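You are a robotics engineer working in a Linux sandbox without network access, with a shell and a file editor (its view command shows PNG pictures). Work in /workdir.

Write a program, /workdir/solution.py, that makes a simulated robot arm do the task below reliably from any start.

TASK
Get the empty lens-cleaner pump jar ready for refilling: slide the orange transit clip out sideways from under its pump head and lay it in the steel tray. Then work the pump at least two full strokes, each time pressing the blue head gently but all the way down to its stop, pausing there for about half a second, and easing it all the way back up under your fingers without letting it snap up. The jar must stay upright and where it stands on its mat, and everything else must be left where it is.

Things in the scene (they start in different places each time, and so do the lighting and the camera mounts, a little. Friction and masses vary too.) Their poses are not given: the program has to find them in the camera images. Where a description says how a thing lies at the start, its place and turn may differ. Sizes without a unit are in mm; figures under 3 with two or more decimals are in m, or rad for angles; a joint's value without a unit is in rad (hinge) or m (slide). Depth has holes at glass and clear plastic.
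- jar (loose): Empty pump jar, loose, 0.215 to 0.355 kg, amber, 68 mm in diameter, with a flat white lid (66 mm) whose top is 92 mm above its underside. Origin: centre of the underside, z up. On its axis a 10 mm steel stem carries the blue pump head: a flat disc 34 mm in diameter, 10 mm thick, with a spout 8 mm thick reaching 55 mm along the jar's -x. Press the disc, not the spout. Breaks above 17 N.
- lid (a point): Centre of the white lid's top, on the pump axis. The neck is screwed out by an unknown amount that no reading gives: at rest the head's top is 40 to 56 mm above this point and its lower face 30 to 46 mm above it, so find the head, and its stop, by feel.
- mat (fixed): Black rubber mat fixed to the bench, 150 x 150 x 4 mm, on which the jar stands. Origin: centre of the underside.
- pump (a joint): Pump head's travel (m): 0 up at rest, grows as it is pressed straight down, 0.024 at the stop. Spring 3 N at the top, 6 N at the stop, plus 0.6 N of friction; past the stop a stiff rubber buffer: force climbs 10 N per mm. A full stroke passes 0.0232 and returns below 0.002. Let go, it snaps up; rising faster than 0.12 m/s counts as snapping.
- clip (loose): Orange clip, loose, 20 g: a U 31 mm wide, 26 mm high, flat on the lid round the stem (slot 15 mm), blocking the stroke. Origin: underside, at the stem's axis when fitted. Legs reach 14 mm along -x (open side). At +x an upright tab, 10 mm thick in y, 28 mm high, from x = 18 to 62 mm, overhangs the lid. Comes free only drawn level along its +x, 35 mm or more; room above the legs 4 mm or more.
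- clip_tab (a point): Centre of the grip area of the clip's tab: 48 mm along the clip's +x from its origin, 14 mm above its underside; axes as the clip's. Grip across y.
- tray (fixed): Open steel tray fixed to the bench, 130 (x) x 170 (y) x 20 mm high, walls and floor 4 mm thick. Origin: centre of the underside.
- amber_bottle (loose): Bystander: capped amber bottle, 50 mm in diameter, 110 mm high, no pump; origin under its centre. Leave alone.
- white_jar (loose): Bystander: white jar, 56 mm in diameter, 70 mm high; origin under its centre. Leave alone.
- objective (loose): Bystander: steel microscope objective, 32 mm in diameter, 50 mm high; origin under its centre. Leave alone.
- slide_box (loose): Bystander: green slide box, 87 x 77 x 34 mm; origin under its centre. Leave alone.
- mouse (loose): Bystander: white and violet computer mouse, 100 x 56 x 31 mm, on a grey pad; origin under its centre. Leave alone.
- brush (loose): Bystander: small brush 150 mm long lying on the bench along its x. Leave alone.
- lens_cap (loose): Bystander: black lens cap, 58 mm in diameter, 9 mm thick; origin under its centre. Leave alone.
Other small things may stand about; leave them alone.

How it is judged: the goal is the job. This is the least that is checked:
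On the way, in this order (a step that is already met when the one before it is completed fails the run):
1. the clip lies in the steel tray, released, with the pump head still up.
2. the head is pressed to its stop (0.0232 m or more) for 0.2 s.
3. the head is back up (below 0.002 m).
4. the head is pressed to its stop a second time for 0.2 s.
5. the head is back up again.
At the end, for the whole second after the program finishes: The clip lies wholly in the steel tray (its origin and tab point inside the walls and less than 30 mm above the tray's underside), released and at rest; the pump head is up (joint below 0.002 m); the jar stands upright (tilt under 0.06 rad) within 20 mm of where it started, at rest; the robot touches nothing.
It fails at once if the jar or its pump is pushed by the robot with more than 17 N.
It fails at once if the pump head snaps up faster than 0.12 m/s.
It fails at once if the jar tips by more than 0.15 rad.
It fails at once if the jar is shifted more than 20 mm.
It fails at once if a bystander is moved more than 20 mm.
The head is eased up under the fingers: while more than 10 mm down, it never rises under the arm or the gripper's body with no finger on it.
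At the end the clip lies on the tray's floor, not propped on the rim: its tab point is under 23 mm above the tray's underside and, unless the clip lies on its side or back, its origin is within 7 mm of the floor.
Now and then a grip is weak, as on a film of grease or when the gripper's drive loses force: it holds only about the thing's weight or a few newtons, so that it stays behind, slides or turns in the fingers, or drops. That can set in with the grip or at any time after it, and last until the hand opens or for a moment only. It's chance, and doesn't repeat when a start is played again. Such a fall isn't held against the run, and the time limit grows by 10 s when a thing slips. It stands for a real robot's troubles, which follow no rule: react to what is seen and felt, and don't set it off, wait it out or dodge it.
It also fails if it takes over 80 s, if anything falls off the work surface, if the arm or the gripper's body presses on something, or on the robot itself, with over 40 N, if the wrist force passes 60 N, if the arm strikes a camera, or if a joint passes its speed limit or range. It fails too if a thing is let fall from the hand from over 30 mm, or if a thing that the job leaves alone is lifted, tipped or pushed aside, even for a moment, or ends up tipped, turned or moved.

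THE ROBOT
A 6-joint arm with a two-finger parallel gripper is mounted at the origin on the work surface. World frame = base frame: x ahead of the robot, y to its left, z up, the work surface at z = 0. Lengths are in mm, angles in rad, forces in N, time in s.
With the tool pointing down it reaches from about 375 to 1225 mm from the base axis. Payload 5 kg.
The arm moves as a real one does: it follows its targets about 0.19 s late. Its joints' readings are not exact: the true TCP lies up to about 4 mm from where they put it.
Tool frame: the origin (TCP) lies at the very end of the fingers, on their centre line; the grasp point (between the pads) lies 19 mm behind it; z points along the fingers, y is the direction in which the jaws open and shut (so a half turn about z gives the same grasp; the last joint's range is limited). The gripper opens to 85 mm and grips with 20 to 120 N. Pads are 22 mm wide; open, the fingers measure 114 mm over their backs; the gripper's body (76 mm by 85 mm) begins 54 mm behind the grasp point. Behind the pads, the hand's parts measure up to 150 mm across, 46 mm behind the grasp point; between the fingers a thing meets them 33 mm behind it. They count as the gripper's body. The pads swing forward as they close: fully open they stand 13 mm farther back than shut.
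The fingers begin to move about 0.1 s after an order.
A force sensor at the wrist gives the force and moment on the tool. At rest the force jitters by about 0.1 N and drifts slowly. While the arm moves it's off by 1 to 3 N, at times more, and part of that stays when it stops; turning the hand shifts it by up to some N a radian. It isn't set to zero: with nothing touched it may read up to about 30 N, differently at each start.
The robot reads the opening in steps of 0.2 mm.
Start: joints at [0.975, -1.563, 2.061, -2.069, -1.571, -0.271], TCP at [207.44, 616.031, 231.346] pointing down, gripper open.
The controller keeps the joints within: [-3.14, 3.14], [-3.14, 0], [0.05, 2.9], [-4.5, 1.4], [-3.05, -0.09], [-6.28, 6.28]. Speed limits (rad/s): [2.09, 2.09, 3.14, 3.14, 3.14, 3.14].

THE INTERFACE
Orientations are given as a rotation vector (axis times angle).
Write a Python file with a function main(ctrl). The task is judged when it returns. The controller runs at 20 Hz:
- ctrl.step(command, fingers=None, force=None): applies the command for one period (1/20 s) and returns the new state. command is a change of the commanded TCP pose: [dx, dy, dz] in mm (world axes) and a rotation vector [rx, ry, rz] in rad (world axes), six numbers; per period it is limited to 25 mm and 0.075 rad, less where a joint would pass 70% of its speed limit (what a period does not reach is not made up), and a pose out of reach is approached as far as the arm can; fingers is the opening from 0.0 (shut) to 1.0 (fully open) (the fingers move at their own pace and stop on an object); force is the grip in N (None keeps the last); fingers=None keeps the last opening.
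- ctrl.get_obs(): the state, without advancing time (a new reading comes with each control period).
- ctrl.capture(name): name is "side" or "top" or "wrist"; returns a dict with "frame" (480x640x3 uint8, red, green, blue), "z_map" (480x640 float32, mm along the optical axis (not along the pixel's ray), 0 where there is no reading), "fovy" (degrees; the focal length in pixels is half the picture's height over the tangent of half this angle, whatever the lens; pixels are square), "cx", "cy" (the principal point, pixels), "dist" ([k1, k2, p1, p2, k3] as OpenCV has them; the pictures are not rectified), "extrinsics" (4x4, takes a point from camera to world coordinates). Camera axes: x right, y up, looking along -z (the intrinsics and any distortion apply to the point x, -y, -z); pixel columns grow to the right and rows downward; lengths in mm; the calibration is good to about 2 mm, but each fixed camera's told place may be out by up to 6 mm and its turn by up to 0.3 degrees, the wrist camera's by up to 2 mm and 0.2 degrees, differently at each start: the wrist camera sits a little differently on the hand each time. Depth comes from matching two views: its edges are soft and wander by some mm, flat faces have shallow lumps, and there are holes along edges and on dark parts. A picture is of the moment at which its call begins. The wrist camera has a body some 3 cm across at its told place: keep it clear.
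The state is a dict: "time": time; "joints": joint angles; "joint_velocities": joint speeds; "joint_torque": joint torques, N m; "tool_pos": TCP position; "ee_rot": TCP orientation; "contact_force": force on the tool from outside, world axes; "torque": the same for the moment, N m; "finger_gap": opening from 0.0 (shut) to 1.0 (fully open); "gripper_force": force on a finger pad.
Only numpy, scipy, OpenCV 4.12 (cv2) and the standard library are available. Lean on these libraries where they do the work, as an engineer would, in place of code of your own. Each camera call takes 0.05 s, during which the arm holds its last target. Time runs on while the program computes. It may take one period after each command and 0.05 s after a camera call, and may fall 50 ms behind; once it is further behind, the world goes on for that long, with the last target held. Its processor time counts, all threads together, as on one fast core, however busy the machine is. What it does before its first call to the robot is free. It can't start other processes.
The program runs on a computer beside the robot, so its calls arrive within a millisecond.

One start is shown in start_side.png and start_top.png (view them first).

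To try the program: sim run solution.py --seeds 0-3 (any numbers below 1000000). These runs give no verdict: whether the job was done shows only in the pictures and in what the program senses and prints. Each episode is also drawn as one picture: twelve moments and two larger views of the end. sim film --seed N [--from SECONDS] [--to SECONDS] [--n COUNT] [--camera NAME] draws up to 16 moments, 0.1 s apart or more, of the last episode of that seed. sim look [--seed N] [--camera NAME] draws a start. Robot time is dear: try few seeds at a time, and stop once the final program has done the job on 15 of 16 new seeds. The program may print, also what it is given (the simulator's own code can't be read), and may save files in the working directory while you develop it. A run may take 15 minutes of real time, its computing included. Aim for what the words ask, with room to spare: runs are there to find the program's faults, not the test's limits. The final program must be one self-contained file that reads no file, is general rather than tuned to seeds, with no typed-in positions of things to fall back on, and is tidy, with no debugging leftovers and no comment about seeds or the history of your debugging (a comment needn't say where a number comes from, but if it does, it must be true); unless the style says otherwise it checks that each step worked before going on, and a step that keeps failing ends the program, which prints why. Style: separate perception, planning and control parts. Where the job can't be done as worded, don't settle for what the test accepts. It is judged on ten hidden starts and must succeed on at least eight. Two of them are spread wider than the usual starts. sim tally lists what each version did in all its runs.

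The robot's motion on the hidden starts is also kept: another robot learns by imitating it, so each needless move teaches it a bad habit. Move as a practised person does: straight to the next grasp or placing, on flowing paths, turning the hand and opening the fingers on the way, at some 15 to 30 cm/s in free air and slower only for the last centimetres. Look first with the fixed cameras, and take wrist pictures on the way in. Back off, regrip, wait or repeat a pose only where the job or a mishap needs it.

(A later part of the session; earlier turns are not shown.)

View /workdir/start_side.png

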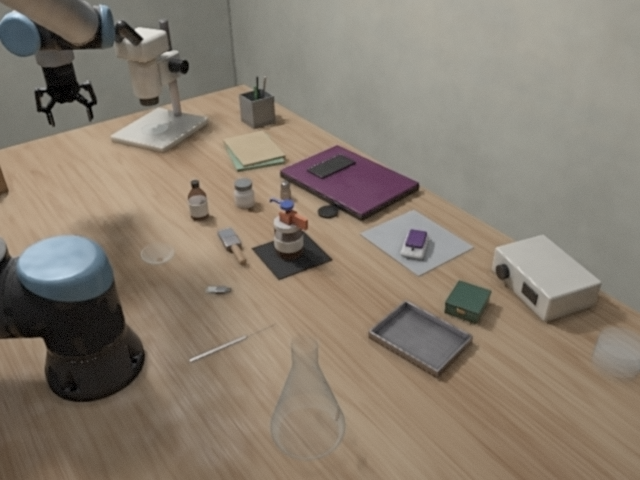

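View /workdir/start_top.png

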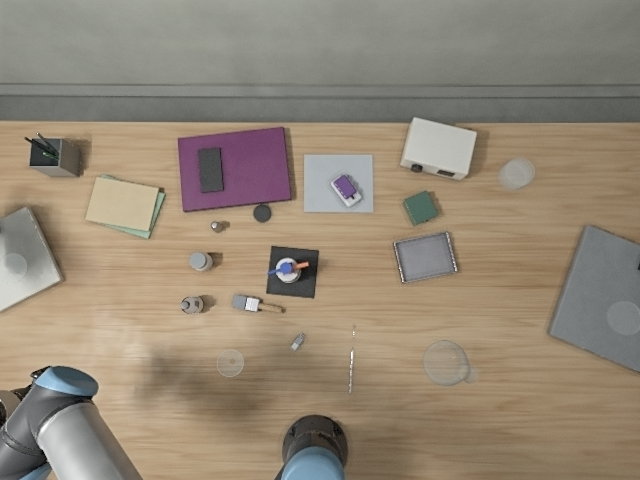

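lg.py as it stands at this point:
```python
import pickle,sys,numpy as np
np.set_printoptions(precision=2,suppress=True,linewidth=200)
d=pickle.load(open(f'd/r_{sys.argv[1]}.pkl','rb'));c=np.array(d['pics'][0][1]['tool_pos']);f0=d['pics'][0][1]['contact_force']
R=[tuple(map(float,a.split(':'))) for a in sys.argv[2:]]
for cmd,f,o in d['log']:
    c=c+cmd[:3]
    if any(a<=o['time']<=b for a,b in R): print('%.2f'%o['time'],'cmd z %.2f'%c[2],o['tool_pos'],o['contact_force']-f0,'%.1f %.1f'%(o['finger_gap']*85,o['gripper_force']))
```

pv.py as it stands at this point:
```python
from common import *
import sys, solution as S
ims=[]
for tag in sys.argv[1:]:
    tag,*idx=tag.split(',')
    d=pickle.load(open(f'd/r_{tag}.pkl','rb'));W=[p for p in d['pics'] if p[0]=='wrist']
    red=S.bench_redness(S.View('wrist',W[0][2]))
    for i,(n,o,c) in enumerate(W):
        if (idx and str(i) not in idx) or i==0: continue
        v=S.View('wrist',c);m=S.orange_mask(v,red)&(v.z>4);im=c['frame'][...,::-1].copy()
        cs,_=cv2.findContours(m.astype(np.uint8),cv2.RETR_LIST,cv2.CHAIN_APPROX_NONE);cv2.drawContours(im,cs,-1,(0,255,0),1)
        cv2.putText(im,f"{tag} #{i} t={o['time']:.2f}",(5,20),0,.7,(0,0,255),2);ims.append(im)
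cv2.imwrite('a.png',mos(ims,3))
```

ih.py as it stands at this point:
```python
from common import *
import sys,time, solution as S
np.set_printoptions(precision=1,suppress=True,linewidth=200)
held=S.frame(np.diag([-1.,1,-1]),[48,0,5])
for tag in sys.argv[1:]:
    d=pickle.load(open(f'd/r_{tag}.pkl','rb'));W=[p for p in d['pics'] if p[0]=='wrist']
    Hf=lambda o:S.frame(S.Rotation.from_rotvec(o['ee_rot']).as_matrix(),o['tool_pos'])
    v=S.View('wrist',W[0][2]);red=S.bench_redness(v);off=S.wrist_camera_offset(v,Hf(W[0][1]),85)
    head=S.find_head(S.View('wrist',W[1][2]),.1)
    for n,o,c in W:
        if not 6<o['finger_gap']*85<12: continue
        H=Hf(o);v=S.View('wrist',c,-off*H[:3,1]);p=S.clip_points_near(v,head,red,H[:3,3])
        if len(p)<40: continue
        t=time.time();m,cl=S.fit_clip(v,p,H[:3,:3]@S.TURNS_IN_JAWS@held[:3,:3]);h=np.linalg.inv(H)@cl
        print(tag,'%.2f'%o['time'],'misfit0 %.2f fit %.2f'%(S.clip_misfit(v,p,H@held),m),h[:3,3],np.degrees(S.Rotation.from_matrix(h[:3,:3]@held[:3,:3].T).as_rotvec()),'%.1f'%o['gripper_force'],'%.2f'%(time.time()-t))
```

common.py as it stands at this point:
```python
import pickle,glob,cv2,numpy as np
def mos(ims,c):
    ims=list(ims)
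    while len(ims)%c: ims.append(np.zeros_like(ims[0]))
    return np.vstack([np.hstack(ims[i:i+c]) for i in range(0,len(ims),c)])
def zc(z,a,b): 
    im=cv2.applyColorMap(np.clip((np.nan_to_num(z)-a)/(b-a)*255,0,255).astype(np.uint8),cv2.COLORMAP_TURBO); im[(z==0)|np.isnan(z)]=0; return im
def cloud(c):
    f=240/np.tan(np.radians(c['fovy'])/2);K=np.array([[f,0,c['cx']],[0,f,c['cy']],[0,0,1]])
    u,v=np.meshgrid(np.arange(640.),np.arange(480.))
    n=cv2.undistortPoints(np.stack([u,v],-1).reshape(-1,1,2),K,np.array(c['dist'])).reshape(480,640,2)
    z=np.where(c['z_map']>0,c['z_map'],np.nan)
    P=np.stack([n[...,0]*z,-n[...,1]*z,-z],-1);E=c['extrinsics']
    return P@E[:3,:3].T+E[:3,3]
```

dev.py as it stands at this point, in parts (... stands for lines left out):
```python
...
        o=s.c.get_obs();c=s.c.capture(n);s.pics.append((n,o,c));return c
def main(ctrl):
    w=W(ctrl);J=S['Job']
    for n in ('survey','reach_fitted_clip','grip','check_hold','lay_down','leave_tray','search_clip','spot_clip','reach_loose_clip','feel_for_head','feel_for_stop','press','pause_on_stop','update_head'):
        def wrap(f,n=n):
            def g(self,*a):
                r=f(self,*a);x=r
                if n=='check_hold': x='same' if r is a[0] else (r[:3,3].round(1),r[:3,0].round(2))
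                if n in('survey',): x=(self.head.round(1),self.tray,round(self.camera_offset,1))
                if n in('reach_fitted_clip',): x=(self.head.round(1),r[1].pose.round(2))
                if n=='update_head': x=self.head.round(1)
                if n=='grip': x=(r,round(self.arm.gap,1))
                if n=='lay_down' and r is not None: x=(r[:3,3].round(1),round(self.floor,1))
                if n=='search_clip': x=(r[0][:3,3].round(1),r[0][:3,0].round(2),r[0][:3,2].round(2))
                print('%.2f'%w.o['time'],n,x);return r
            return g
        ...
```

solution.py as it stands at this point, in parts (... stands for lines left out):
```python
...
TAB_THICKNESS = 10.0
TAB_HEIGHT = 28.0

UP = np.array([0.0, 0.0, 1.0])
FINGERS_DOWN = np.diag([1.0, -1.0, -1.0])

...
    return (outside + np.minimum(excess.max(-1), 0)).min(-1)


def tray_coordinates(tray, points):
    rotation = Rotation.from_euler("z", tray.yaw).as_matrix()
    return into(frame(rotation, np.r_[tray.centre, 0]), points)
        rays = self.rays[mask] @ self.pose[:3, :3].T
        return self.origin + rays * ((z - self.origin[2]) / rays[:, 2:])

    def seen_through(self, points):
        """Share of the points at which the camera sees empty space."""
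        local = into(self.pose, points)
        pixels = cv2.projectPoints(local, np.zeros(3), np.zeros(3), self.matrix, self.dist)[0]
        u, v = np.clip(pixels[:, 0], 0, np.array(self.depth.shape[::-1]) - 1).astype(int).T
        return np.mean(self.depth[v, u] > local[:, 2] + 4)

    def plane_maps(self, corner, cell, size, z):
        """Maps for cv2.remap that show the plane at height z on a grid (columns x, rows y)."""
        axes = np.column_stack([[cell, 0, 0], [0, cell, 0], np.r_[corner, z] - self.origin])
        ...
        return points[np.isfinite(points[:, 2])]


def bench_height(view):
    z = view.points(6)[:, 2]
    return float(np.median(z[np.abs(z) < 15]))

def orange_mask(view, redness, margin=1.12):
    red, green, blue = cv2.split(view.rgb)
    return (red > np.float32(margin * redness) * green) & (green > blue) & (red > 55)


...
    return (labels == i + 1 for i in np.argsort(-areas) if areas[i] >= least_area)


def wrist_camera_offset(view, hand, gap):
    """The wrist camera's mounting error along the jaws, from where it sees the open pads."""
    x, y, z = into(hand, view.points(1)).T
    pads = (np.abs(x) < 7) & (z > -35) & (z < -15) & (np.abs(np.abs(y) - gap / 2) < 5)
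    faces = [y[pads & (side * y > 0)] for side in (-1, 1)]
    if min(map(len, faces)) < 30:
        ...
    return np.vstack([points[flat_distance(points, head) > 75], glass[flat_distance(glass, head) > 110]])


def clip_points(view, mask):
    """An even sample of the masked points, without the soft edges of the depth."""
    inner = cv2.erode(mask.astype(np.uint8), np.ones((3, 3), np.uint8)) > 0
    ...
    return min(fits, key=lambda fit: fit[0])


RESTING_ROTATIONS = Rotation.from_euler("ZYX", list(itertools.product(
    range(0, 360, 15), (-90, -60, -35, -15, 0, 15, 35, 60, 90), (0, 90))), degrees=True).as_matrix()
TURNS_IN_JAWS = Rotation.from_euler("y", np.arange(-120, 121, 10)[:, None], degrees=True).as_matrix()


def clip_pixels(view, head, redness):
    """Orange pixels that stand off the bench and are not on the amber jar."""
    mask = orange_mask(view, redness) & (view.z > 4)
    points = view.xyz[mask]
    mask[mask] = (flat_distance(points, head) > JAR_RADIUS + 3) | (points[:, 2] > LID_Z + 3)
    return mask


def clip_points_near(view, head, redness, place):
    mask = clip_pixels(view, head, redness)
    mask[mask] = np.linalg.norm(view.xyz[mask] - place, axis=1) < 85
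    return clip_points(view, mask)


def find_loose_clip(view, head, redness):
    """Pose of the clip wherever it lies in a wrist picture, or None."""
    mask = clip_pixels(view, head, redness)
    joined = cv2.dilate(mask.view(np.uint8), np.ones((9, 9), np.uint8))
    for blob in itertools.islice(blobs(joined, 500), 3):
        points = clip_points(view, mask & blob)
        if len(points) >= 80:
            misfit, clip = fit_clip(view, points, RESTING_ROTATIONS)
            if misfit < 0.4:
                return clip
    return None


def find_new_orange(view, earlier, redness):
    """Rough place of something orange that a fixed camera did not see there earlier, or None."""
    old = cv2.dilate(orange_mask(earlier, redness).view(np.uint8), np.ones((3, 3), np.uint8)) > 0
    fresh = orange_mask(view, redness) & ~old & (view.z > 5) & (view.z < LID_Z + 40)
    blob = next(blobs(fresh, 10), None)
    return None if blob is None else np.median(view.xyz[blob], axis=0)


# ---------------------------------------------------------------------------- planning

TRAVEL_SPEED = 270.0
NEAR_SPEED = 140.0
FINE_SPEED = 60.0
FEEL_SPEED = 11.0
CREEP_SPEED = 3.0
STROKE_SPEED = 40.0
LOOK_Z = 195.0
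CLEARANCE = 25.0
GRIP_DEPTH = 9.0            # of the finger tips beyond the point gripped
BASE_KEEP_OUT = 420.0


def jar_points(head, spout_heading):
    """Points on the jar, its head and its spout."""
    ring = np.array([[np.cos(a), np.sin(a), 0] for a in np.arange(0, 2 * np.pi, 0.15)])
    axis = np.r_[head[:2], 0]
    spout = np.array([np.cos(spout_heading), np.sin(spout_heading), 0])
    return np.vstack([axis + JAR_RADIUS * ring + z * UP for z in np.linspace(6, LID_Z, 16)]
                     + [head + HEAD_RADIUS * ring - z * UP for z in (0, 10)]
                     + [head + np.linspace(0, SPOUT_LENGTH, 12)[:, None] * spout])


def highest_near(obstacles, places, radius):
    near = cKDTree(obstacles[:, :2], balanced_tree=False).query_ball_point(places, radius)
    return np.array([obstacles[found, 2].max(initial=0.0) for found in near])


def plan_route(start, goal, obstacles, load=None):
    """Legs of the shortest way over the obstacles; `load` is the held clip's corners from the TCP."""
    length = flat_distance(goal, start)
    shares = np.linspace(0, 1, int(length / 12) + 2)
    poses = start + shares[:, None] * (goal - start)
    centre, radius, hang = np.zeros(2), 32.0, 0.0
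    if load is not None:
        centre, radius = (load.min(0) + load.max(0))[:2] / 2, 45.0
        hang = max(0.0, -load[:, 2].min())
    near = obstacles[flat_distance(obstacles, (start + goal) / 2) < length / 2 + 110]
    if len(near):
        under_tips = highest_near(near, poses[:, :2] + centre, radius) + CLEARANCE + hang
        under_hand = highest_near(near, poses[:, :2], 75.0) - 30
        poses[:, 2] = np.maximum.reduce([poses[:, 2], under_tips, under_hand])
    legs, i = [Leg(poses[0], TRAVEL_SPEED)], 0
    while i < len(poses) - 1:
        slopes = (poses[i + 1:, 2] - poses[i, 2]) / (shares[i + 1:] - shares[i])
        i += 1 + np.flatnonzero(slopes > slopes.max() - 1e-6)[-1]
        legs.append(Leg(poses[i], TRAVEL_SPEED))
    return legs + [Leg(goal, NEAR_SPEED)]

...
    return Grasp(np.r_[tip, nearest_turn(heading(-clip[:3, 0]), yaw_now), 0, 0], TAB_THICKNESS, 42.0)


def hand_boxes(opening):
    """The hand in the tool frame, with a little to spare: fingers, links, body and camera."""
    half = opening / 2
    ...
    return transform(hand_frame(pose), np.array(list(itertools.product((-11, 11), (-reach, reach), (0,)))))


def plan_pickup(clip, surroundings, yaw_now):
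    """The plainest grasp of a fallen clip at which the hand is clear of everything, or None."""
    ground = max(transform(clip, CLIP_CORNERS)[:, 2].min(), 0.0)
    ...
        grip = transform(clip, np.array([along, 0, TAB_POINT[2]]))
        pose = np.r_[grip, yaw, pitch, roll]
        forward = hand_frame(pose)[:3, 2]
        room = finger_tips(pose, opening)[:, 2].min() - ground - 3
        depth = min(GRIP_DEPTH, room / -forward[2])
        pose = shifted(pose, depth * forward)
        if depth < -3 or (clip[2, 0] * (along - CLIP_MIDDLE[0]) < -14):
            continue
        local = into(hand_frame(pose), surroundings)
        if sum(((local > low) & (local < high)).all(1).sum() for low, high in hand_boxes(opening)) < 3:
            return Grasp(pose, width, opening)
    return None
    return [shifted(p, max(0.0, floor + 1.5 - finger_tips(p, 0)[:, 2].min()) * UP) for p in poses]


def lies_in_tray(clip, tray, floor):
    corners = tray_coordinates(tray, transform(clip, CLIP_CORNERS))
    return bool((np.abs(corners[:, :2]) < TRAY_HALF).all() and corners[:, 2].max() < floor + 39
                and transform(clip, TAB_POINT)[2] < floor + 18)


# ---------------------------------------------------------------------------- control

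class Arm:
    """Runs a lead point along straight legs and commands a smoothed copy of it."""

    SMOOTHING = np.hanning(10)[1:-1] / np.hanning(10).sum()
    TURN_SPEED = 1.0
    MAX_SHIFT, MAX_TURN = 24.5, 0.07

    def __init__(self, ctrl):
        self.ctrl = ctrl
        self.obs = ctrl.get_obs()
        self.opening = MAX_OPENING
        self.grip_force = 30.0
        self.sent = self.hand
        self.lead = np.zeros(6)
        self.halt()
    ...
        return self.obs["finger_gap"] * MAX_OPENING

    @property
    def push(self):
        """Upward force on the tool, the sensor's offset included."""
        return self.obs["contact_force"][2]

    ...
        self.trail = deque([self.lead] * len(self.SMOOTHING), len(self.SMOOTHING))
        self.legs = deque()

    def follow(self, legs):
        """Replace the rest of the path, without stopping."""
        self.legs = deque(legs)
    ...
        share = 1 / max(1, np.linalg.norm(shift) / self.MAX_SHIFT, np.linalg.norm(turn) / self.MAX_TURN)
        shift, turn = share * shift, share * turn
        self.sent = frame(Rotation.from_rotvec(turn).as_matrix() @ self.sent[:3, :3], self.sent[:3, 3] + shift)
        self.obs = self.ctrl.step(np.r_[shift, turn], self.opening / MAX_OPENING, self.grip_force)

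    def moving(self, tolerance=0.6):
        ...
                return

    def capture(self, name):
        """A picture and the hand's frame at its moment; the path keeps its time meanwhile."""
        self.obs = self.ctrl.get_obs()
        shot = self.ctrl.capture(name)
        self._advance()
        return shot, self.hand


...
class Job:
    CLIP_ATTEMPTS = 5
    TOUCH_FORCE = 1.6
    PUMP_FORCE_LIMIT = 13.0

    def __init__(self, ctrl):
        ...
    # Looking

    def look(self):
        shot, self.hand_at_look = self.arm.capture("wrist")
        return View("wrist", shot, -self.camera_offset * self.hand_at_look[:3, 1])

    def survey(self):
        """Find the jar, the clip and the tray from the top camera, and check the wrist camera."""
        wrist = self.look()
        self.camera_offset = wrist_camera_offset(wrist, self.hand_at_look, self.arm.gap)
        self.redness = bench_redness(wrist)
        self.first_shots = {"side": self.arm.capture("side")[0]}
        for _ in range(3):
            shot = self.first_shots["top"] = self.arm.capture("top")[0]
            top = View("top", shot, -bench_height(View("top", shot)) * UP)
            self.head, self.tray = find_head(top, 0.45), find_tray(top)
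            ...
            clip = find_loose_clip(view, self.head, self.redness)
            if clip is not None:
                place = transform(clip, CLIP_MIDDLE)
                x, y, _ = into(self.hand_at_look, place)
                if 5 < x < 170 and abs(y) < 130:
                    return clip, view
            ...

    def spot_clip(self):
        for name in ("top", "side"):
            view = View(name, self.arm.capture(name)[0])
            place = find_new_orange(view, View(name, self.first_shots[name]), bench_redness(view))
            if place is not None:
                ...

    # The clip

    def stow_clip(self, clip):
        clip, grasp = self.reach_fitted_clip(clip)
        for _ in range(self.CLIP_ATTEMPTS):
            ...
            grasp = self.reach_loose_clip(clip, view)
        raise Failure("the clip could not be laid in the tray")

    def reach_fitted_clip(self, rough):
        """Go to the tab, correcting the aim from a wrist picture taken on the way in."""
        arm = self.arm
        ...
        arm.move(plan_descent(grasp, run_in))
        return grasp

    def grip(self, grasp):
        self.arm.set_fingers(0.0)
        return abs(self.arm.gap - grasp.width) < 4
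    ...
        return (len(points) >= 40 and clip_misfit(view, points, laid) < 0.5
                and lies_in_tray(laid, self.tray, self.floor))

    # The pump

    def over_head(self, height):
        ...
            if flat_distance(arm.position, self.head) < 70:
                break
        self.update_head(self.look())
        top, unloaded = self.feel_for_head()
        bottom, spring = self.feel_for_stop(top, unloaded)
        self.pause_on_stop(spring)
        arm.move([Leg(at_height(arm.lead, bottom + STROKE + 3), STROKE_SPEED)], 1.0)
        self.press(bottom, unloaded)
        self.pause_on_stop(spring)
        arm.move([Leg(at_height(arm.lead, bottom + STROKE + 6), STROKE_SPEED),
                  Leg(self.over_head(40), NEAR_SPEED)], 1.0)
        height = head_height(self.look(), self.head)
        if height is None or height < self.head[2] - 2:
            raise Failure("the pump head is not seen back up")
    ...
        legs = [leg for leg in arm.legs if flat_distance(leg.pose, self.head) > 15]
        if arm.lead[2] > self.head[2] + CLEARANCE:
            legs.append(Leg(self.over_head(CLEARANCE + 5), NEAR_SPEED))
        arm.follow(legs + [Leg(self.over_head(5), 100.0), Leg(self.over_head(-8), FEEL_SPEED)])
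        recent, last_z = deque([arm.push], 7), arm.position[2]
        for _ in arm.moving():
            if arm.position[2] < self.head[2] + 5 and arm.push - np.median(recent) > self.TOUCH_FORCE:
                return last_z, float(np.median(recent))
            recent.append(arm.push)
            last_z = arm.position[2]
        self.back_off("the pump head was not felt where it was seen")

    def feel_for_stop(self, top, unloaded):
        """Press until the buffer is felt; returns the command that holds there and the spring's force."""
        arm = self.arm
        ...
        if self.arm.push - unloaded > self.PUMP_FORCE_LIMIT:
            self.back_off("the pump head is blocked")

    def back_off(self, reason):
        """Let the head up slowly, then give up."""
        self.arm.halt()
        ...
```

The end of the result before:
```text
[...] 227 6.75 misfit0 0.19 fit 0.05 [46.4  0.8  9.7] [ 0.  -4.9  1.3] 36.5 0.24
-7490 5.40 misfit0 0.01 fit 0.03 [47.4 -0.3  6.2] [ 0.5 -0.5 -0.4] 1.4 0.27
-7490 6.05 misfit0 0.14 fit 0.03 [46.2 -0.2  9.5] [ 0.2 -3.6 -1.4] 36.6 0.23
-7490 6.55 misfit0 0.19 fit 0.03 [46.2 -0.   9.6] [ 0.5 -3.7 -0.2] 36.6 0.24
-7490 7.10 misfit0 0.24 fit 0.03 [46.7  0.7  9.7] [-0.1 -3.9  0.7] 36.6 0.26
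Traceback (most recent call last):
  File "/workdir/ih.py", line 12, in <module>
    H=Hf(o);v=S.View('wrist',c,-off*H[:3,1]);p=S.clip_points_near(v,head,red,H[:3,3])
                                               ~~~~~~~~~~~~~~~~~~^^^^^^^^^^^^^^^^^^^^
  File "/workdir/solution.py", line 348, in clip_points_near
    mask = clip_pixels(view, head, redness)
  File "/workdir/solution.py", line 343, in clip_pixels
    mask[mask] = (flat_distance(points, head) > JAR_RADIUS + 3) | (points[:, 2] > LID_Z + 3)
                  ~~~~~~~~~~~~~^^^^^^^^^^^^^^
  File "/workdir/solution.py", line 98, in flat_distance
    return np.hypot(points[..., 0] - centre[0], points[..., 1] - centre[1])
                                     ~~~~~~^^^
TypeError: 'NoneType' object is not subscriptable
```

```bash
cd /workdir; cat > gf.py <<'E'
import pickle,glob,sys
for f in (['d/r_%s.pkl'%t for t in sys.argv[1:]] or sorted(glob.glob('d/r_*.pkl'))):
    d=pickle.load(open(f,'rb'))
    print(f,' '.join('%.2f:%.1f/%.1f'%(o['time'],o['gripper_force'],o['finger_gap']*85) for c,fi,o in d['log'] if fi==0 and 5<o['finger_gap']*85<11 and o['gripper_force']<28))
E
python3 gf.py; python3 lg.py 227 5.1:6.6; python3 pv.py -1590,1,2,3 -6432,1 -1932,1 227,1; sed -i 's/head=S.find_head.*/head=np.array([0,0,0.])/' ih.py; python3 ih.py  -1590 -6432 -1031
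```

View /workdir/a.png

```text
d/r_-1031.pkl 14.10:0.0/7.3
d/r_-1590.pkl 8.75:0.0/7.3
d/r_-1932.pkl 8.45:0.0/7.3
d/r_-6432.pkl 9.00:0.0/7.3
d/r_-7490.pkl 4.60:21.7/9.6 4.65:4.2/9.9 4.70:1.7/9.9 4.75:1.5/9.9 4.80:1.4/9.9 4.85:1.4/9.9 4.90:1.4/9.9 4.95:1.4/9.9 5.00:1.4/9.9 5.05:1.4/9.9 5.10:1.4/9.9 5.15:1.4/9.9 5.20:1.4/9.9 5.25:1.4/9.9 5.30:1.4/9.9 5.35:1.4/9.9 5.40:1.4/9.9 8.75:0.0/7.3
d/r_227.pkl 5.35:21.6/9.6 5.40:6.3/9.7 5.45:4.6/9.9 5.50:4.4/9.9 5.55:4.4/9.9 5.60:4.4/9.9 5.65:4.4/9.9 5.70:4.4/9.9 5.75:4.4/9.9 5.80:4.4/9.9 5.85:4.4/9.9 5.90:4.4/9.9 5.95:4.4/9.9 6.00:4.4/9.9 6.05:4.4/9.9 6.10:4.4/9.9 6.15:4.4/9.9 10.20:0.0/9.4
d/r_460.pkl 19.15:0.0/9.4
d/r_661.pkl 4.65:21.8/9.6 4.70:4.3/9.9 4.75:2.7/9.9 4.80:2.3/9.9 4.85:2.2/9.9 4.90:2.2/9.9 4.95:2.2/9.9 5.00:2.2/9.9 5.05:2.2/9.9 5.10:2.2/9.9 5.15:2.2/9.9 5.20:2.2/9.9 5.25:2.2/9.9 5.30:2.2/9.9 5.35:2.2/9.9 5.40:2.2/9.9 5.45:2.2/9.9 14.25:0.0/7.3
5.10 cmd z 101.94 [ 565.02 -112.45  102.01] [-0.78  0.06  2.41] 9.2 34.4
5.15 cmd z 101.94 [ 565.04 -112.43  102.  ] [-0.64  0.19  1.58] 9.2 34.3
5.20 cmd z 101.94 [ 565.07 -112.43  102.01] [-0.63  0.15  1.5 ] 9.2 34.3
5.25 cmd z 101.95 [ 565.03 -112.43  101.99] [-0.51  0.31  1.45] 9.2 34.3
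5.30 cmd z 101.97 [ 565.02 -112.5   102.01] [0.1  0.26 0.17] 9.2 34.1
5.35 cmd z 102.00 [ 564.93 -112.69  101.99] [ 0.25  0.27 -0.04] 9.6 21.6
5.40 cmd z 102.04 [ 564.73 -113.12  101.99] [0.11 0.41 0.04] 9.7 6.3
5.45 cmd z 102.09 [ 564.36 -113.94  101.98] [0.31 0.26 0.01] 9.9 4.6
5.50 cmd z 102.15 [ 563.85 -115.17  102.  ] [ 0.04  0.16 -0.41] 9.9 4.4
5.55 cmd z 102.21 [ 563.16 -116.82  102.04] [ 0.62  0.05 -0.79] 9.9 4.4
5.60 cmd z 102.27 [ 562.32 -118.85  102.08] [ 0.18  0.35 -0.26] 9.9 4.4
5.65 cmd z 102.33 [ 561.35 -121.15  102.11] [0.37 0.24 0.15] 9.9 4.4
5.70 cmd z 102.39 [ 560.35 -123.62  102.17] [-0.29  0.77  0.24] 9.9 4.4
5.75 cmd z 102.46 [ 559.26 -126.21  102.23] [0.37 0.46 0.11] 9.9 4.4
5.80 cmd z 102.53 [ 558.16 -128.92  102.3 ] [-0.03  0.09 -0.66] 9.9 4.4
5.85 cmd z 102.61 [ 556.97 -131.77  102.36] [-0.16  0.08 -0.26] 9.9 4.4
5.90 cmd z 102.70 [ 555.69 -134.78  102.4 ] [-0.81  0.64 -0.4 ] 9.9 4.4
5.95 cmd z 102.79 [ 554.35 -138.05  102.49] [ 0.26  0.38 -0.18] 9.9 4.4
6.00 cmd z 102.89 [ 552.85 -141.64  102.56] [-0.74  0.2  -0.75] 9.9 4.4
6.05 cmd z 102.88 [ 551.25 -145.52  102.63] [-0.35 -0.24  0.22] 9.9 4.4
6.10 cmd z 102.44 [ 549.55 -149.68  102.74] [ 0.3  -0.19 -0.19] 9.9 4.4
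6.15 cmd z 101.16 [ 547.76 -154.1   102.75] [-0.31 -0.2  -0.46] 9.9 4.4
6.25 cmd z 95.18 [ 544.02 -163.5   102.11] [-0.36  1.31  0.23] 9.2 36.5
6.30 cmd z 90.63 [ 541.97 -169.06  101.07] [-0.08  1.89  0.59] 9.2 36.6
6.35 cmd z 85.49 [ 539.3  -176.81   98.87] [ 0.04  2.21 -0.35] 9.2 36.6
6.40 cmd z 80.13 [ 536.17 -185.94   95.71] [ 1.08  1.93 -1.22] 9.2 36.6
6.45 cmd z 74.75 [ 532.76 -195.98   91.76] [ 0.65 -0.1  -0.19] 9.2 36.5
6.50 cmd z 69.33 [ 529.2  -206.64   87.38] [-0.47 -0.05  0.38] 9.2 36.5
6.55 cmd z 63.78 [ 525.47 -217.71   82.58] [-0.52  0.46 -0.5 ] 9.2 36.5
6.60 cmd z 57.98 [ 521.77 -228.82   77.55] [ 0.27 -0.29  1.68] 9.2 36.5
-1590 5.35 misfit0 0.04 fit 0.88 [42.5 -1.2  0.9] [  0.2 -27.4   0.6] 34.2 0.27
-1590 6.00 misfit0 0.00 fit 0.03 [47.9  0.4  5.3] [0.6 0.2 0.1] 34.2 0.18
-1590 6.50 misfit0 0.01 fit 0.04 [47.4  0.5  5.5] [ 0.1 -0.3  1.7] 34.2 0.19
-1590 6.60 misfit0 0.00 fit 0.03 [47.6 -0.8  5.4] [ 0.3 -0.1 -0.4] 34.2 0.18
-6432 5.75 misfit0 0.00 fit 0.03 [47.7  0.1  5. ] [ 0.3 -0.2  0.5] 34.4 0.16
-6432 6.40 misfit0 0.00 fit 0.03 [48.   0.1  5. ] [ 0.4 -0.1 -0.7] 34.4 0.19
-6432 6.90 misfit0 0.01 fit 0.04 [47.8 -0.   5.1] [ 0.  -0.2  1.1] 34.4 0.18
-6432 7.15 misfit0 0.00 fit 0.02 [47.9 -0.   4.9] [ 0.5 -0.1  0.4] 34.4 0.17
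-1031 5.50 misfit0 0.04 fit 0.11 [47.1  0.1  5.6] [-0.1 -0.3  0.8] 34.0 0.19
-1031 11.65 misfit0 0.29 fit 0.05 [43.7  0.7  6.2] [-0.2 -0.2 -0.9] 34.0 0.22
-1031 12.00 misfit0 0.29 fit 0.02 [43.7  0.1  6.1] [ 1.1  0.1 -0.5] 34.0 0.17
```

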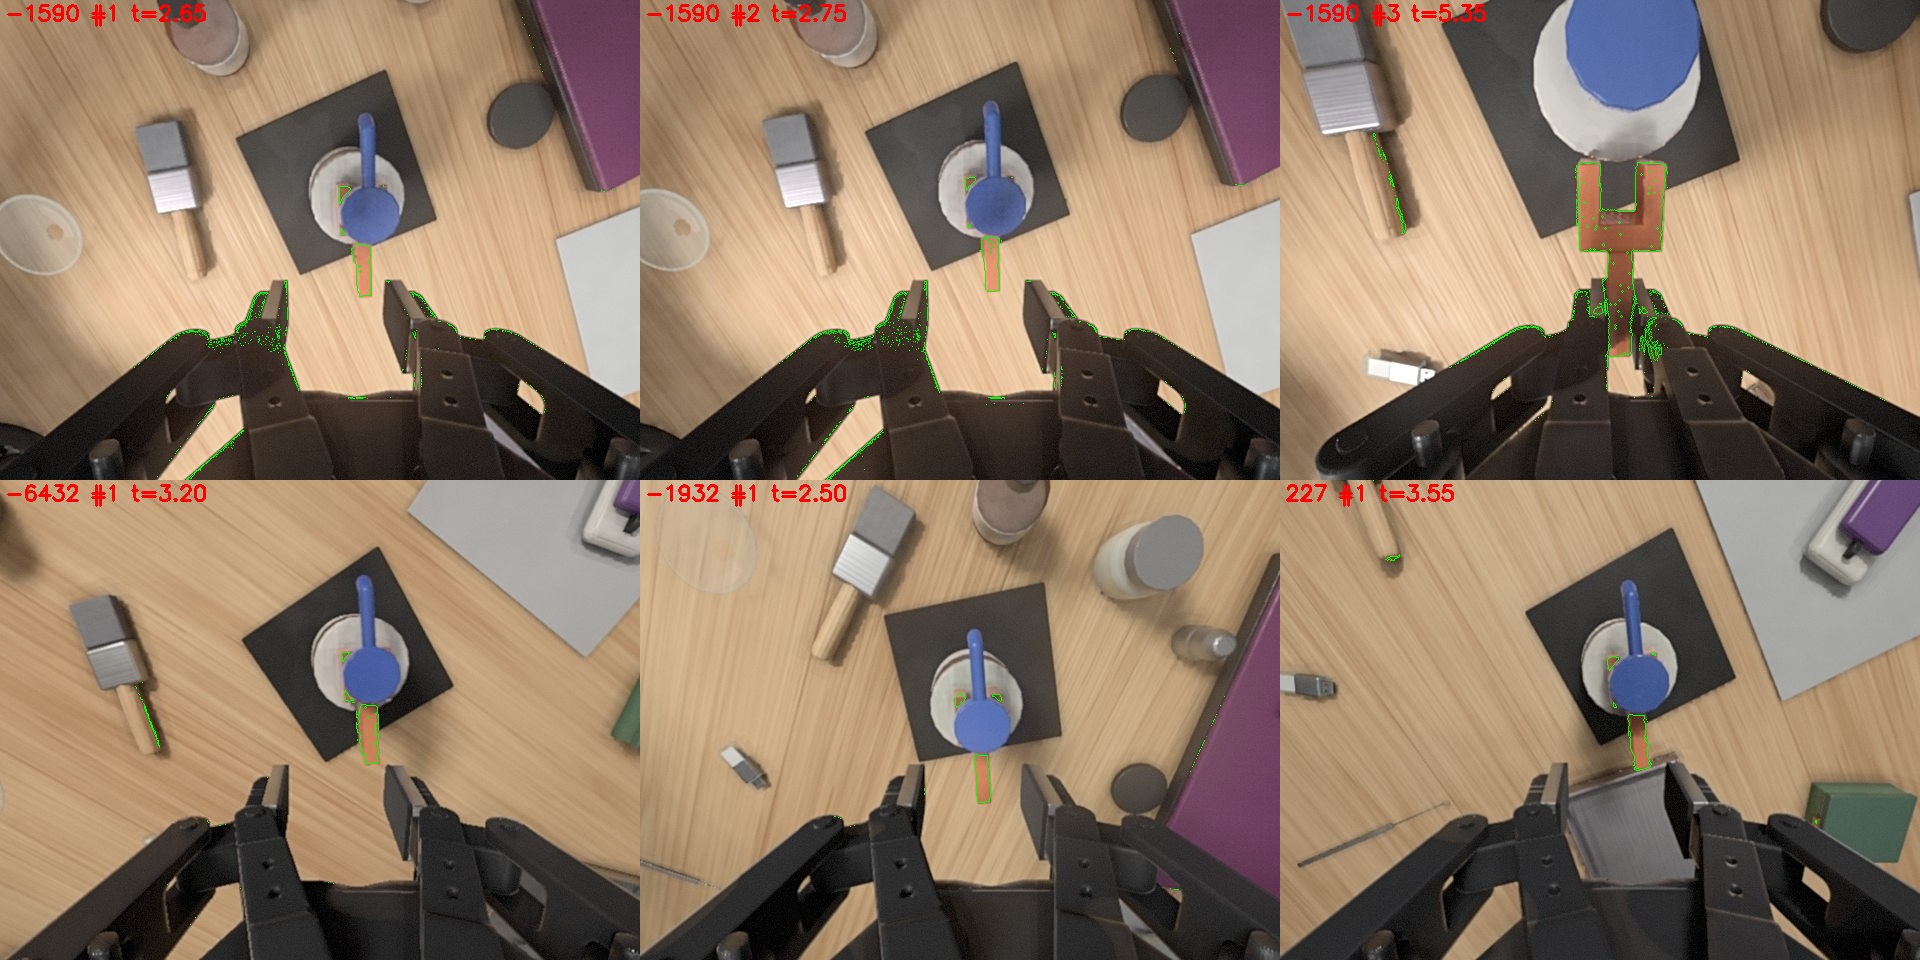

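```bash
cd /workdir; python3 - <<'E'
s=open('solution.py').read()
def rep(a,b):
    global s
    assert s.count(a)==1,a
    s=s.replace(a,b)
def cut(a,b,new):
    global s
    i=s.index(a);j=s.index(b,i)
    s=s[:i]+new+s[j:]
cut("    def seen_through","    def plane_maps",'''    def seen_through(self, points):
        """Share of the points (along the last but one axis) at which the camera sees empty space."""
        local = into(self.pose, points)
        pixels = (local / local[..., 2:]) @ self.matrix[:2].T
        u, v = np.moveaxis(np.clip(pixels, 0, np.array(self.depth.shape[::-1]) - 1).astype(int), -1, 0)
        return np.mean(self.depth[v, u] > local[..., 2] + 4, axis=-1)

''')
rep('''def bench_height(view):''','''class WristView(View):
    """A wrist picture, with the hand's frame and opening at its moment."""

    def __init__(self, shot, hand, gap, offset):
        super().__init__("wrist", shot, -offset * hand[:3, 1])
        self.hand, self.gap = hand, gap


def bench_height(view):''')
rep("(red > 55)","(red > 60)")
rep('''def wrist_camera_offset(view, hand, gap):''','''def wrist_camera_offset(view):''')
rep("into(hand, view.points(1)).T","into(view.hand, view.points(1)).T")
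rep("np.abs(y) - gap / 2)","np.abs(y) - view.gap / 2)")
# hand model belongs with the geometry
i=s.index("def hand_boxes");j=s.index("def plan_pickup");hb=s[i:j];s=s[:i]+s[j:]
rep("def tray_coordinates",hb+"def tray_coordinates")
cut("def clip_points(view, mask)","def find_new_orange",'''def clip_pixels(view, head, redness):
    """Orange pixels that stand off the bench and are neither on the amber jar nor on the hand."""
    mask = orange_mask(view, redness) & (view.z > 4)
    points = view.xyz[mask]
    off_jar = (flat_distance(points, head) > JAR_RADIUS + 3) | (points[:, 2] > LID_Z + 3)
    mask[mask] = off_jar & ~in_boxes(into(view.hand, points), hand_boxes(view.gap))
    return mask


def clip_points(view, mask, place):
    """An even sample of the masked points about a place, without the soft edges of the depth."""
    points = view.xyz[cv2.erode(mask.view(np.uint8), np.ones((3, 3), np.uint8)) > 0]
    points = points[np.linalg.norm(points - place, axis=1) < 75]
    return points[np.linspace(0, len(points) - 1, min(len(points), 160)).astype(int)]


def clip_misfit(view, points, clip):
    """Near 0 if the clip at this pose explains the picture, 1 or more if it does not at all."""
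    core = transform(clip, CLIP_CORE)
    stray = np.mean(np.abs(box_distance(into(clip, points), CLIP_BOXES)) > 3.0)
    return stray + view.seen_through(core) + np.mean(core[:, 2] < -2)


def clip_guesses(view, points, rotations):
    """For each rotation two poses, with the tab's end or the legs' ends at the last of the points."""
    low, high = np.percentile(points @ rotations, [2, 98], axis=1)
    first, last = CLIP_CORNERS.min(0), CLIP_CORNERS.max(0)
    facing = unit(view.origin - points.mean(0)) @ rotations
    centred = (low + high - first - last) / 2
    origins = np.where(facing > 0.6, high - last, np.where(facing < -0.6, low - first, centred))
    origins = np.vstack([np.c_[end[:, 0], origins[:, 1:]] for end in (high - last, low - first)])
    rotations = np.vstack([rotations, rotations])
    return rotations, np.einsum("nij,nj->ni", rotations, origins)


def refine_clip(points, rotation, origin):
    """Least-squares fit of the clip's surface to the points; returns its pose and the mean cost."""
    middle = origin + rotation @ CLIP_MIDDLE

    def moved(step):
        turned = cv2.Rodrigues(step[3:] / CLIP_HALF_LENGTH)[0] @ rotation
        return frame(turned, middle + step[:3] - turned @ CLIP_MIDDLE)

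    def residuals(step):
        return np.r_[box_distance(into(moved(step), points), CLIP_BOXES), 0.1 * step]

    result = least_squares(residuals, np.zeros(6), loss="soft_l1", max_nfev=15)
    return moved(result.x), result.cost / len(points)


def fit_clip(view, points, rotations):
    """The misfit and the pose of the clip that suits the points best, starting from the rotations."""
    rotations, origins = clip_guesses(view, points, rotations)
    distances = np.abs(box_distance((points[::4] - origins[:, None]) @ rotations, CLIP_BOXES))
    cores = CLIP_CORE @ rotations.transpose(0, 2, 1) + origins[:, None]
    rough = np.minimum(distances, 8).mean(1) + 4 * (view.seen_through(cores) + (cores[..., 2] < -2).mean(1))
    fits = [refine_clip(points, rotations[i], origins[i]) for i in np.argsort(rough)[:5]]
    return min(((clip_misfit(view, points, clip) + 0.2 * cost, clip) for clip, cost in fits),
               key=lambda fit: fit[0])


def find_loose_clip(view, head, redness):
    """Pose of the clip wherever it lies in a wrist picture, or None."""
    mask = clip_pixels(view, head, redness)
    solid = cv2.morphologyEx(mask.view(np.uint8), cv2.MORPH_OPEN, np.ones((4, 4), np.uint8)) > 0
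    for blob in itertools.islice(blobs(solid, 150), 3):
        points = clip_points(view, mask, np.nanmedian(view.xyz[blob], axis=0))
        if len(points) >= 80:
            misfit, clip = fit_clip(view, points, RESTING_ROTATIONS)
            if misfit < 0.35:
                return clip
    return None


def seen_flat_in_tray(points, tray, floor):
    """Whether points on the clip are all inside the tray's walls and no higher than a flat clip."""
    if len(points) < 40:
        return False
    reach = np.percentile(np.abs(tray_coordinates(tray, points)), 95, axis=0)
    return bool((reach < np.r_[TRAY_HALF - 2 * TRAY_WALL, floor + 38]).all())


''')
rep('''UP = np.array''','''RESTING_ROTATIONS = Rotation.from_euler("ZYX", list(itertools.product(
    range(0, 360, 15), (-90, -60, -35, -15, 0, 15, 35, 60, 90), (0, 90))), degrees=True).as_matrix()
TURNS_IN_JAWS = Rotation.from_euler("y", np.arange(-120, 121, 10)[:, None], degrees=True).as_matrix()

UP = np.array''')
rep('''def hand_boxes''','''def in_boxes(points, boxes):
    return np.any([((points > low) & (points < high)).all(1) for low, high in boxes], axis=0)


def hand_boxes''')
rep('''        local = into(hand_frame(pose), surroundings)
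        if sum(((local > low) & (local < high)).all(1).sum() for low, high in hand_boxes(opening)) < 3:''',
'''        if in_boxes(into(hand_frame(pose), surroundings), hand_boxes(opening)).sum() < 3:''')
rep("- ground - 3\n","- ground - 4\n")
cut("def lies_in_tray","# -----",'''def lies_in_tray(clip, tray, floor):
    """Inside the walls and flat, or on its side with the tab's end resting on the floor."""
    corners = tray_coordinates(tray, transform(clip, CLIP_CORNERS))
    on_side = abs(clip[2, 1]) > 0.7
    return bool((np.abs(corners[:, :2]) < TRAY_HALF).all() and transform(clip, TAB_POINT)[2] < floor + 18
                and (-0.3 if on_side else -0.1) < clip[2, 0] < 0.1)


''')
rep('''    def follow(self, legs):''','''    def brake(self):
        """Drop the rest of the path and let the hand run out to its last command."""
        self.halt(self.SMOOTHING @ np.array(self.trail))

    def follow(self, legs):''')
rep('''        """A picture and the hand's frame at its moment; the path keeps its time meanwhile."""''','''        """A picture, with the state brought up to its moment; the path keeps its time meanwhile."""''')
rep("return shot, self.hand","return shot")
s=s.replace('.capture("side")[0]','.capture("side")').replace('.capture("top")[0]','.capture("top")').replace('.capture(name)[0]','.capture(name)')
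rep('''        shot, self.hand_at_look = self.arm.capture("wrist")
        return View("wrist", shot, -self.camera_offset * self.hand_at_look[:3, 1])
''','''        shot = self.arm.capture("wrist")
        return WristView(shot, self.arm.hand, self.arm.gap, self.camera_offset)

    def clip_points_about(self, view, place):
        return clip_points(view, clip_pixels(view, self.head, self.redness), place)
''')
rep("wrist_camera_offset(wrist, self.hand_at_look, self.arm.gap)","wrist_camera_offset(wrist)")
rep("into(self.hand_at_look, place)","into(view.hand, place)")
rep("        self.grip_force = 30.0\n","")
rep("self.grip_force)","self.GRIP_FORCE)")
rep("    TURN_SPEED = 1.0\n","    TURN_SPEED = 1.0\n    GRIP_FORCE = 30.0\n")
rep('''    @property
    def push(self):''','''    @property
    def grip_is_weak(self):
        return self.obs["gripper_force"] < 0.4 * self.GRIP_FORCE

    @property
    def push(self):''')
cut("    def stow_clip","    def reach_fitted_clip",'''    def stow_clip(self, rough):
        clip, grasp = self.reach_fitted_clip(rough)
        for attempts_left in reversed(range(self.CLIP_ATTEMPTS)):
            if self.take(clip, grasp) and self.carry_to_tray(grasp) and self.leave_tray():
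                return
            print("the clip is not where it should be: looking for it")
            self.arm.brake()
            self.arm.set_fingers(grasp.opening)
            clip, view = self.search_clip()
            if lies_in_tray(clip, self.tray, self.floor):
                self.arm.follow(self.route_to_head(self.arm.lead))
                return
            if attempts_left:
                grasp = self.reach_loose_clip(clip, view)
        raise Failure("the clip could not be laid in the tray")

''')
cut("    def grip(self","    # The pump",'''    def take(self, clip, grasp):
        """Grip the clip and set off; a grip that gives way while it can be put back is taken anew."""
        arm = self.arm
        for regrips_left in (3, 2, 1, 0):
            arm.set_fingers(0.0)
            if abs(arm.gap - grasp.width) > 4:
                return False
            self.held = np.linalg.inv(arm.hand) @ clip
            arm.follow(self.plan_carry())
            for _ in arm.moving():
                if np.linalg.norm(arm.position - grasp.pose[:3]) > 10:
                    return True
                if arm.grip_is_weak and regrips_left:
                    break
            print("the grip is weak: gripping again")
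            arm.halt()
            arm.move([Leg(grasp.pose, FINE_SPEED)], 1.0)
            arm.set_fingers(grasp.width + 8)
        return False

    def plan_carry(self):
        """Legs from where the clip is held to a little above the tray's floor."""
        pose = self.arm.lead
        clip = hand_frame(pose) @ self.held
        if is_on_jar(clip, self.head):
            legs = plan_draw(pose, clip, self.head)
        else:
            lift = max(0.0, TRAY_RIM_Z + 15 - transform(clip, CLIP_CORNERS)[:, 2].min())
            legs = [Leg(shifted(pose, -lift * hand_frame(pose)[:3, 2]), NEAR_SPEED)]
        touch = plan_laying(pose, self.held, self.tray, self.floor)[0]
        load = transform(clip, CLIP_CORNERS) - pose[:3]
        legs += plan_route(legs[-1].pose, shifted(touch, 45 * UP), self.obstacles(), load)
        return legs + [Leg(shifted(touch, 12 * UP), NEAR_SPEED)]

    def clip_has_shifted(self):
        """Look at the clip in the hand; if it has moved, stop and measure its new pose there."""
        view = self.look()
        self.update_floor(view)
        points = self.clip_points_about(view, view.hand[:3, 3])
        if len(points) < 40 or clip_misfit(view, points, view.hand @ self.held) < 0.35:
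            return False
        print("the clip has moved in the fingers")
        self.arm.brake()
        misfit, clip = fit_clip(view, points, view.hand[:3, :3] @ TURNS_IN_JAWS @ self.held[:3, :3])
        if misfit < 0.5:
            self.held = np.linalg.inv(view.hand) @ clip
        return True

    def carry_to_tray(self, grasp):
        """Go on to the tray with an eye on the clip, and lay it down; False if it is lost."""
        arm = self.arm
        looked_at, look_after, replans_left = grasp.pose[:3], 45.0, 4
        goal = arm.legs[-1].pose
        for _ in arm.moving():
            if arm.gap < grasp.width - 5:
                return False
            over_tray = flat_distance(arm.position, goal) < 25
            if replans_left and (over_tray or np.linalg.norm(arm.position - looked_at) > look_after):
                looked_at, look_after = arm.position, 160.0
                if self.clip_has_shifted():
                    arm.follow(self.plan_carry())
                    goal, look_after, replans_left = arm.legs[-1].pose, 60.0, replans_left - 1
                    arm.wait(0.2)
                    continue
            if over_tray:
                break
        return self.lay_down(grasp.width)

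    def lay_down(self, width):
        """Lower the clip until the floor is felt, and let go; False if it is lost before."""
        arm = self.arm
        touch, *roll = plan_laying(arm.lead, self.held, self.tray, self.floor)
        arm.follow([leg for leg in arm.legs if leg.pose[2] > touch[2] + 20]
                   + [Leg(shifted(touch, 12 * UP), NEAR_SPEED), Leg(shifted(touch, 1.3 * UP), FINE_SPEED),
                      Leg(shifted(touch, -3 * UP), CREEP_SPEED)])
        recent = deque([arm.push], 6)
        for _ in arm.moving():
            if arm.gap < width - 5:
                return False
            if arm.push - np.median(recent) > (self.TOUCH_FORCE if arm.position[2] < touch[2] + 2 else 8.0):
                break
            recent.append(arm.push)
        arm.halt(at_height(touch, arm.position[2] + 0.4))
        if roll:
            lift = max(arm.lead[2] - touch[2], 0.0)
            arm.follow([Leg(shifted(pose, lift * UP), FINE_SPEED) for pose in roll])
            for _ in arm.moving():
                if arm.push - np.median(recent) > 12:
                    arm.halt()
                    break
        arm.set_fingers(width + 18)
        return True

    def leave_tray(self):
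        """Set off for the pump; True if a picture on the way shows the clip lying in the tray."""
        arm = self.arm
        start = arm.lead
        clear = shifted(start, -45 * hand_frame(start)[:3, 2])
        arm.follow([Leg(clear, NEAR_SPEED)] + self.route_to_head(clear))
        for _ in arm.moving():
            if arm.position[2] > start[2] + 22:
                break
        points = self.clip_points_about(self.look(), np.r_[self.tray.centre, TRAY_RIM_Z])
        return seen_flat_in_tray(points, self.tray, self.floor)

''')
cut("        top, unloaded = self.feel_for_head()","        height = head_height(self.look()",'''        top, unloaded = self.feel_for_head()
        bottom = self.press_to_stop(top, top - STROKE + 0.6, unloaded)
        arm.move([Leg(at_height(arm.lead, bottom + STROKE + 3), STROKE_SPEED)], 1.0)
        self.press_to_stop(bottom + STROKE + 0.8, bottom + 1.1, arm.push)
        arm.move([Leg(at_height(arm.lead, bottom + STROKE + 6), STROKE_SPEED),
                  Leg(self.over_head(40), NEAR_SPEED)], 1.0)
''')
cut("    def feel_for_stop","    def back_off",'''    def press_to_stop(self, top, creep_from, unloaded):
        """Press until the buffer is felt and pause there; returns the command that holds it down."""
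        arm = self.arm
        creep = Leg(at_height(arm.lead, top - STROKE - 8), CREEP_SPEED)
        arm.follow([Leg(at_height(arm.lead, creep_from), STROKE_SPEED), creep])
        recent, head_was_up = deque([arm.push], 8), False
        for _ in arm.moving():
            travel, spring = top - arm.position[2], np.median(recent)
            head_was_up |= travel < 3 and arm.push - unloaded > self.TOUCH_FORCE
            if arm.push - unloaded > self.PUMP_FORCE_LIMIT:
                self.back_off("the pump head is blocked")
            if travel > 10 and not head_was_up:
                self.back_off("the pump head was not up before the stroke")
            if travel < STROKE - 1.5 or arm.push - spring < self.TOUCH_FORCE:
                recent.append(arm.push)
                continue
            # The arm lags and yields under load: give back part of the command's lead, not all.
            bottom = max(arm.sent[2, 3] + 0.1 * CREEP_SPEED, arm.position[2] - 0.6)
            arm.halt(at_height(arm.lead, bottom))
            arm.wait(0.2)
            if arm.push - spring > 1.0:
                arm.wait(0.15)
                return bottom
            arm.follow([creep])
        self.back_off("the pump's stop was not felt")

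''')
rep("Leg(self.over_head(5), 100.0)","Leg(self.over_head(5.5), 100.0)")
rep("self.head[2] + 5 and","self.head[2] + 7 and")
rep("PUMP_FORCE_LIMIT = 13.0","PUMP_FORCE_LIMIT = 13.5")
open('solution.py','w').write(s)
s=open('dev.py').read()
rep("'grip','check_hold'","'take','clip_has_shifted'")
rep("'feel_for_stop','press','pause_on_stop'","'press_to_stop'")
cut("                if n=='check_hold'","                if n in('survey'","                if n=='clip_has_shifted' and r: x=(self.held[:3,3].round(1),self.held[:3,0].round(2))\n")
cut("                if n=='grip'","                if n=='search_clip'","")
open('dev.py','w').write(s)
E
cat > off2.py <<'E'
from common import *
import solution as S, time
np.set_printoptions(precision=1,suppress=True,linewidth=200)
Hf=lambda o:S.frame(S.Rotation.from_rotvec(o['ee_rot']).as_matrix(),o['tool_pos'])
for f in sorted(glob.glob('d/r_*.pkl')):
    d=pickle.load(open(f,'rb'));W=[p for p in d['pics'] if p[0]=='wrist']
    V=lambda p,off=0:S.WristView(p[2],Hf(p[1]),p[1]['finger_gap']*85,off)
    red=S.bench_redness(V(W[0]));print(f,[min([t for t in np.arange(.02,.3,.02) if S.find_head(V(W[1]),t) is not None]+[9])])
    head=S.find_head(V(W[1]),.3);c0=S.find_fitted_clip(V(W[1]),head,red);print('  fitted',c0[:3,3],np.degrees(S.heading(c0[:3,0])).round(1))
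    for i,p in enumerate(W[1:],1):
        if 6<p[1]['finger_gap']*85<12 and i>2: continue
        t=time.time();v=V(p);lo=S.find_loose_clip(v,head,red)
        print('  ',i,round(p[1]['time'],2),None if lo is None else (lo[:3,3],S.Rotation.from_matrix(lo[:3,:3]).as_euler('ZYX',degrees=True)),round(time.time()-t,2))
E
OMP_NUM_THREADS=1 python3 off2.py
```

```text
d/r_-1031.pkl [np.float64(0.08)]
  fitted [566.2 108.4  96. ] -129.7
   1 2.9 (array([566. , 108.3,  95.8]), array([-129.2,    0.1,   -0.5])) 0.2
   2 5.5 (array([537.1,  73.1,  96.3]), array([-130.5,    0.1,   -1.1])) 0.22
   3 6.15 (array([542.4, -18.3,  -0.5]), array([-108.9,    0.1,   -1. ])) 0.14
   4 6.6 (array([542.5, -18.1,  -0.4]), array([-110.1,   -0. ,   -0.3])) 0.17
   5 8.3 (array([541.9, -16.5,   0. ]), array([-109. ,   -0.2,   -1.6])) 0.18
   8 13.8 (array([ 542.9, -146.2,    3.4]), array([-109.2,    0.2,   -0.5])) 0.19
   9 14.85 None 0.01
   10 22.05 None 0.01
d/r_-1590.pkl [np.float64(0.12000000000000001)]
  fitted [535.1 174.9  94.8] -112.6
   1 2.65 (array([533.3, 176. ,  94.2]), array([-109.3,   -0.5,   -1.9])) 0.17
   2 2.75 (array([533. , 175.6,  94.7]), array([-109.4,   -0.1,   -2. ])) 0.17
   7 8.45 (array([ 539.2, -158.6,    2.2]), array([-113.8,   -0.1,   -0.6])) 0.16
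   8 9.8 None 0.01
   9 16.95 None 0.01
d/r_-1932.pkl [np.float64(0.1)]
  fitted [494.7 211.6  96.5] -66.5
   1 2.5 (array([494.7, 211.8,  96.4]), array([-66.3,   0.1,  -2.2])) 0.19
   2 5.1 (array([512.5, 170.4,  97.2]), array([-64.3,   0.3,  -0.2])) 0.17
   6 8.15 (array([ 556.6, -205.6,    4.1]), array([-65.5,   0.4,  -0.6])) 0.17
   7 9.85 None 0.01
d/r_-6432.pkl [np.float64(0.08)]
  fitted [580.6   3.9  95.4] -142.3
   1 3.2 (array([578.5,   4.7,  95.5]), array([-138.4,    0.4,   -0.3])) 0.21
   2 5.75 (array([545.2, -24. ,  96.3]), array([-141.3,   -0. ,   -0.4])) 0.23
   6 8.7 (array([ 498.6, -357.5,    3.1]), array([-141.6,   -0.1,   -0.8])) 0.2
   7 10.15 None 0.25
d/r_-7490.pkl [np.float64(0.08)]
  fitted [558.1 139.9  97.4] -92.8
   1 2.85 (array([553.5, 138.2,  97.3]), array([-87.4,   0.1,  -4.5])) 0.22
   2 5.4 (array([556. ,  94.3,  97. ]), array([-92.6,  -0.6,  -0.4])) 0.22
   6 8.45 (array([ 515.5, -329.8,    4.9]), array([-94.9,   0. ,  -0.4])) 0.17
   7 10.3 None 0.01
d/r_227.pkl [np.float64(0.08)]
  fitted [585.  -68.9  96.9] -112.6
   1 3.55 (array([584.3, -68.5,  97.1]), array([-111.2,    0.6,   -2. ])) 0.2
   2 6.15 (array([ 568.2, -110.1,   97. ]), array([-111.9,   -0.4,   -0.4])) 0.21
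   4 8.15 (array([ 524.5, -235. ,    4.4]), array([-112.3,   -0.1,   -0.2])) 0.15
   5 9.7 (array([ 523.3, -234.9,    4.6]), array([-111.9,    0.1,   -0.8])) 0.2
   6 10.7 None 0.01
   7 17.95 None 0.01
d/r_460.pkl [np.float64(0.1)]
  fitted [528.6 163.1  96.9] -91.1
   1 2.75 (array([529.4, 161.9,  97.3]), array([-90.9,   0.8,   0.4])) 0.19
   2 5.35 (array([520.8,  64.1,  54.4]), array([81.9, 53.2, -1.9])) 0.16
   3 5.8 (array([508. ,  26.6,   1.2]), array([74.2, -4. ,  3.1])) 0.19
   4 7.4 (array([509.3,  26.2,   2.4]), array([74.2, -2.2, -1.5])) 0.15
   5 8.25 (array([508.2,  26.6,   2.1]), array([73.8, -2.9,  0.1])) 0.16
   10 17.15 (array([ 493.4, -336.3,    4.8]), array([74.1, -1.6, -0.3])) 0.18
   11 18.65 (array([ 492.2, -334.2,    5.2]), array([73.8, -1.3,  0.7])) 0.17
   12 20.5 None 0.01
   13 27.8 None 0.01
d/r_661.pkl [np.float64(0.1)]
  fitted [514.  116.7  97.7] -104.2
   1 2.85 (array([513.2, 115.2,  97.9]), array([-103.9,    0.5,   -2. ])) 0.19
   2 5.45 (array([503.4,  73.2,  97.6]), array([-103.1,   -0.8,   -0.3])) 0.17
   3 6.1 (array([492.3, -25.8,   1.4]), array([-109.8,    0. ,   -0. ])) 0.13
   4 6.55 (array([491.8, -26. ,   1.4]), array([-110.9,   -0.1,   -1.4])) 0.14
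   5 8.25 (array([491. , -26. ,   1.5]), array([-110.3,   -0.1,   -0.1])) 0.15
   8 13.95 (array([ 468.7, -178.2,    5.4]), array([-111. ,    0.2,   -0.4])) 0.14
   9 15.2 None 0.01
   10 22.5 None 0.01
```

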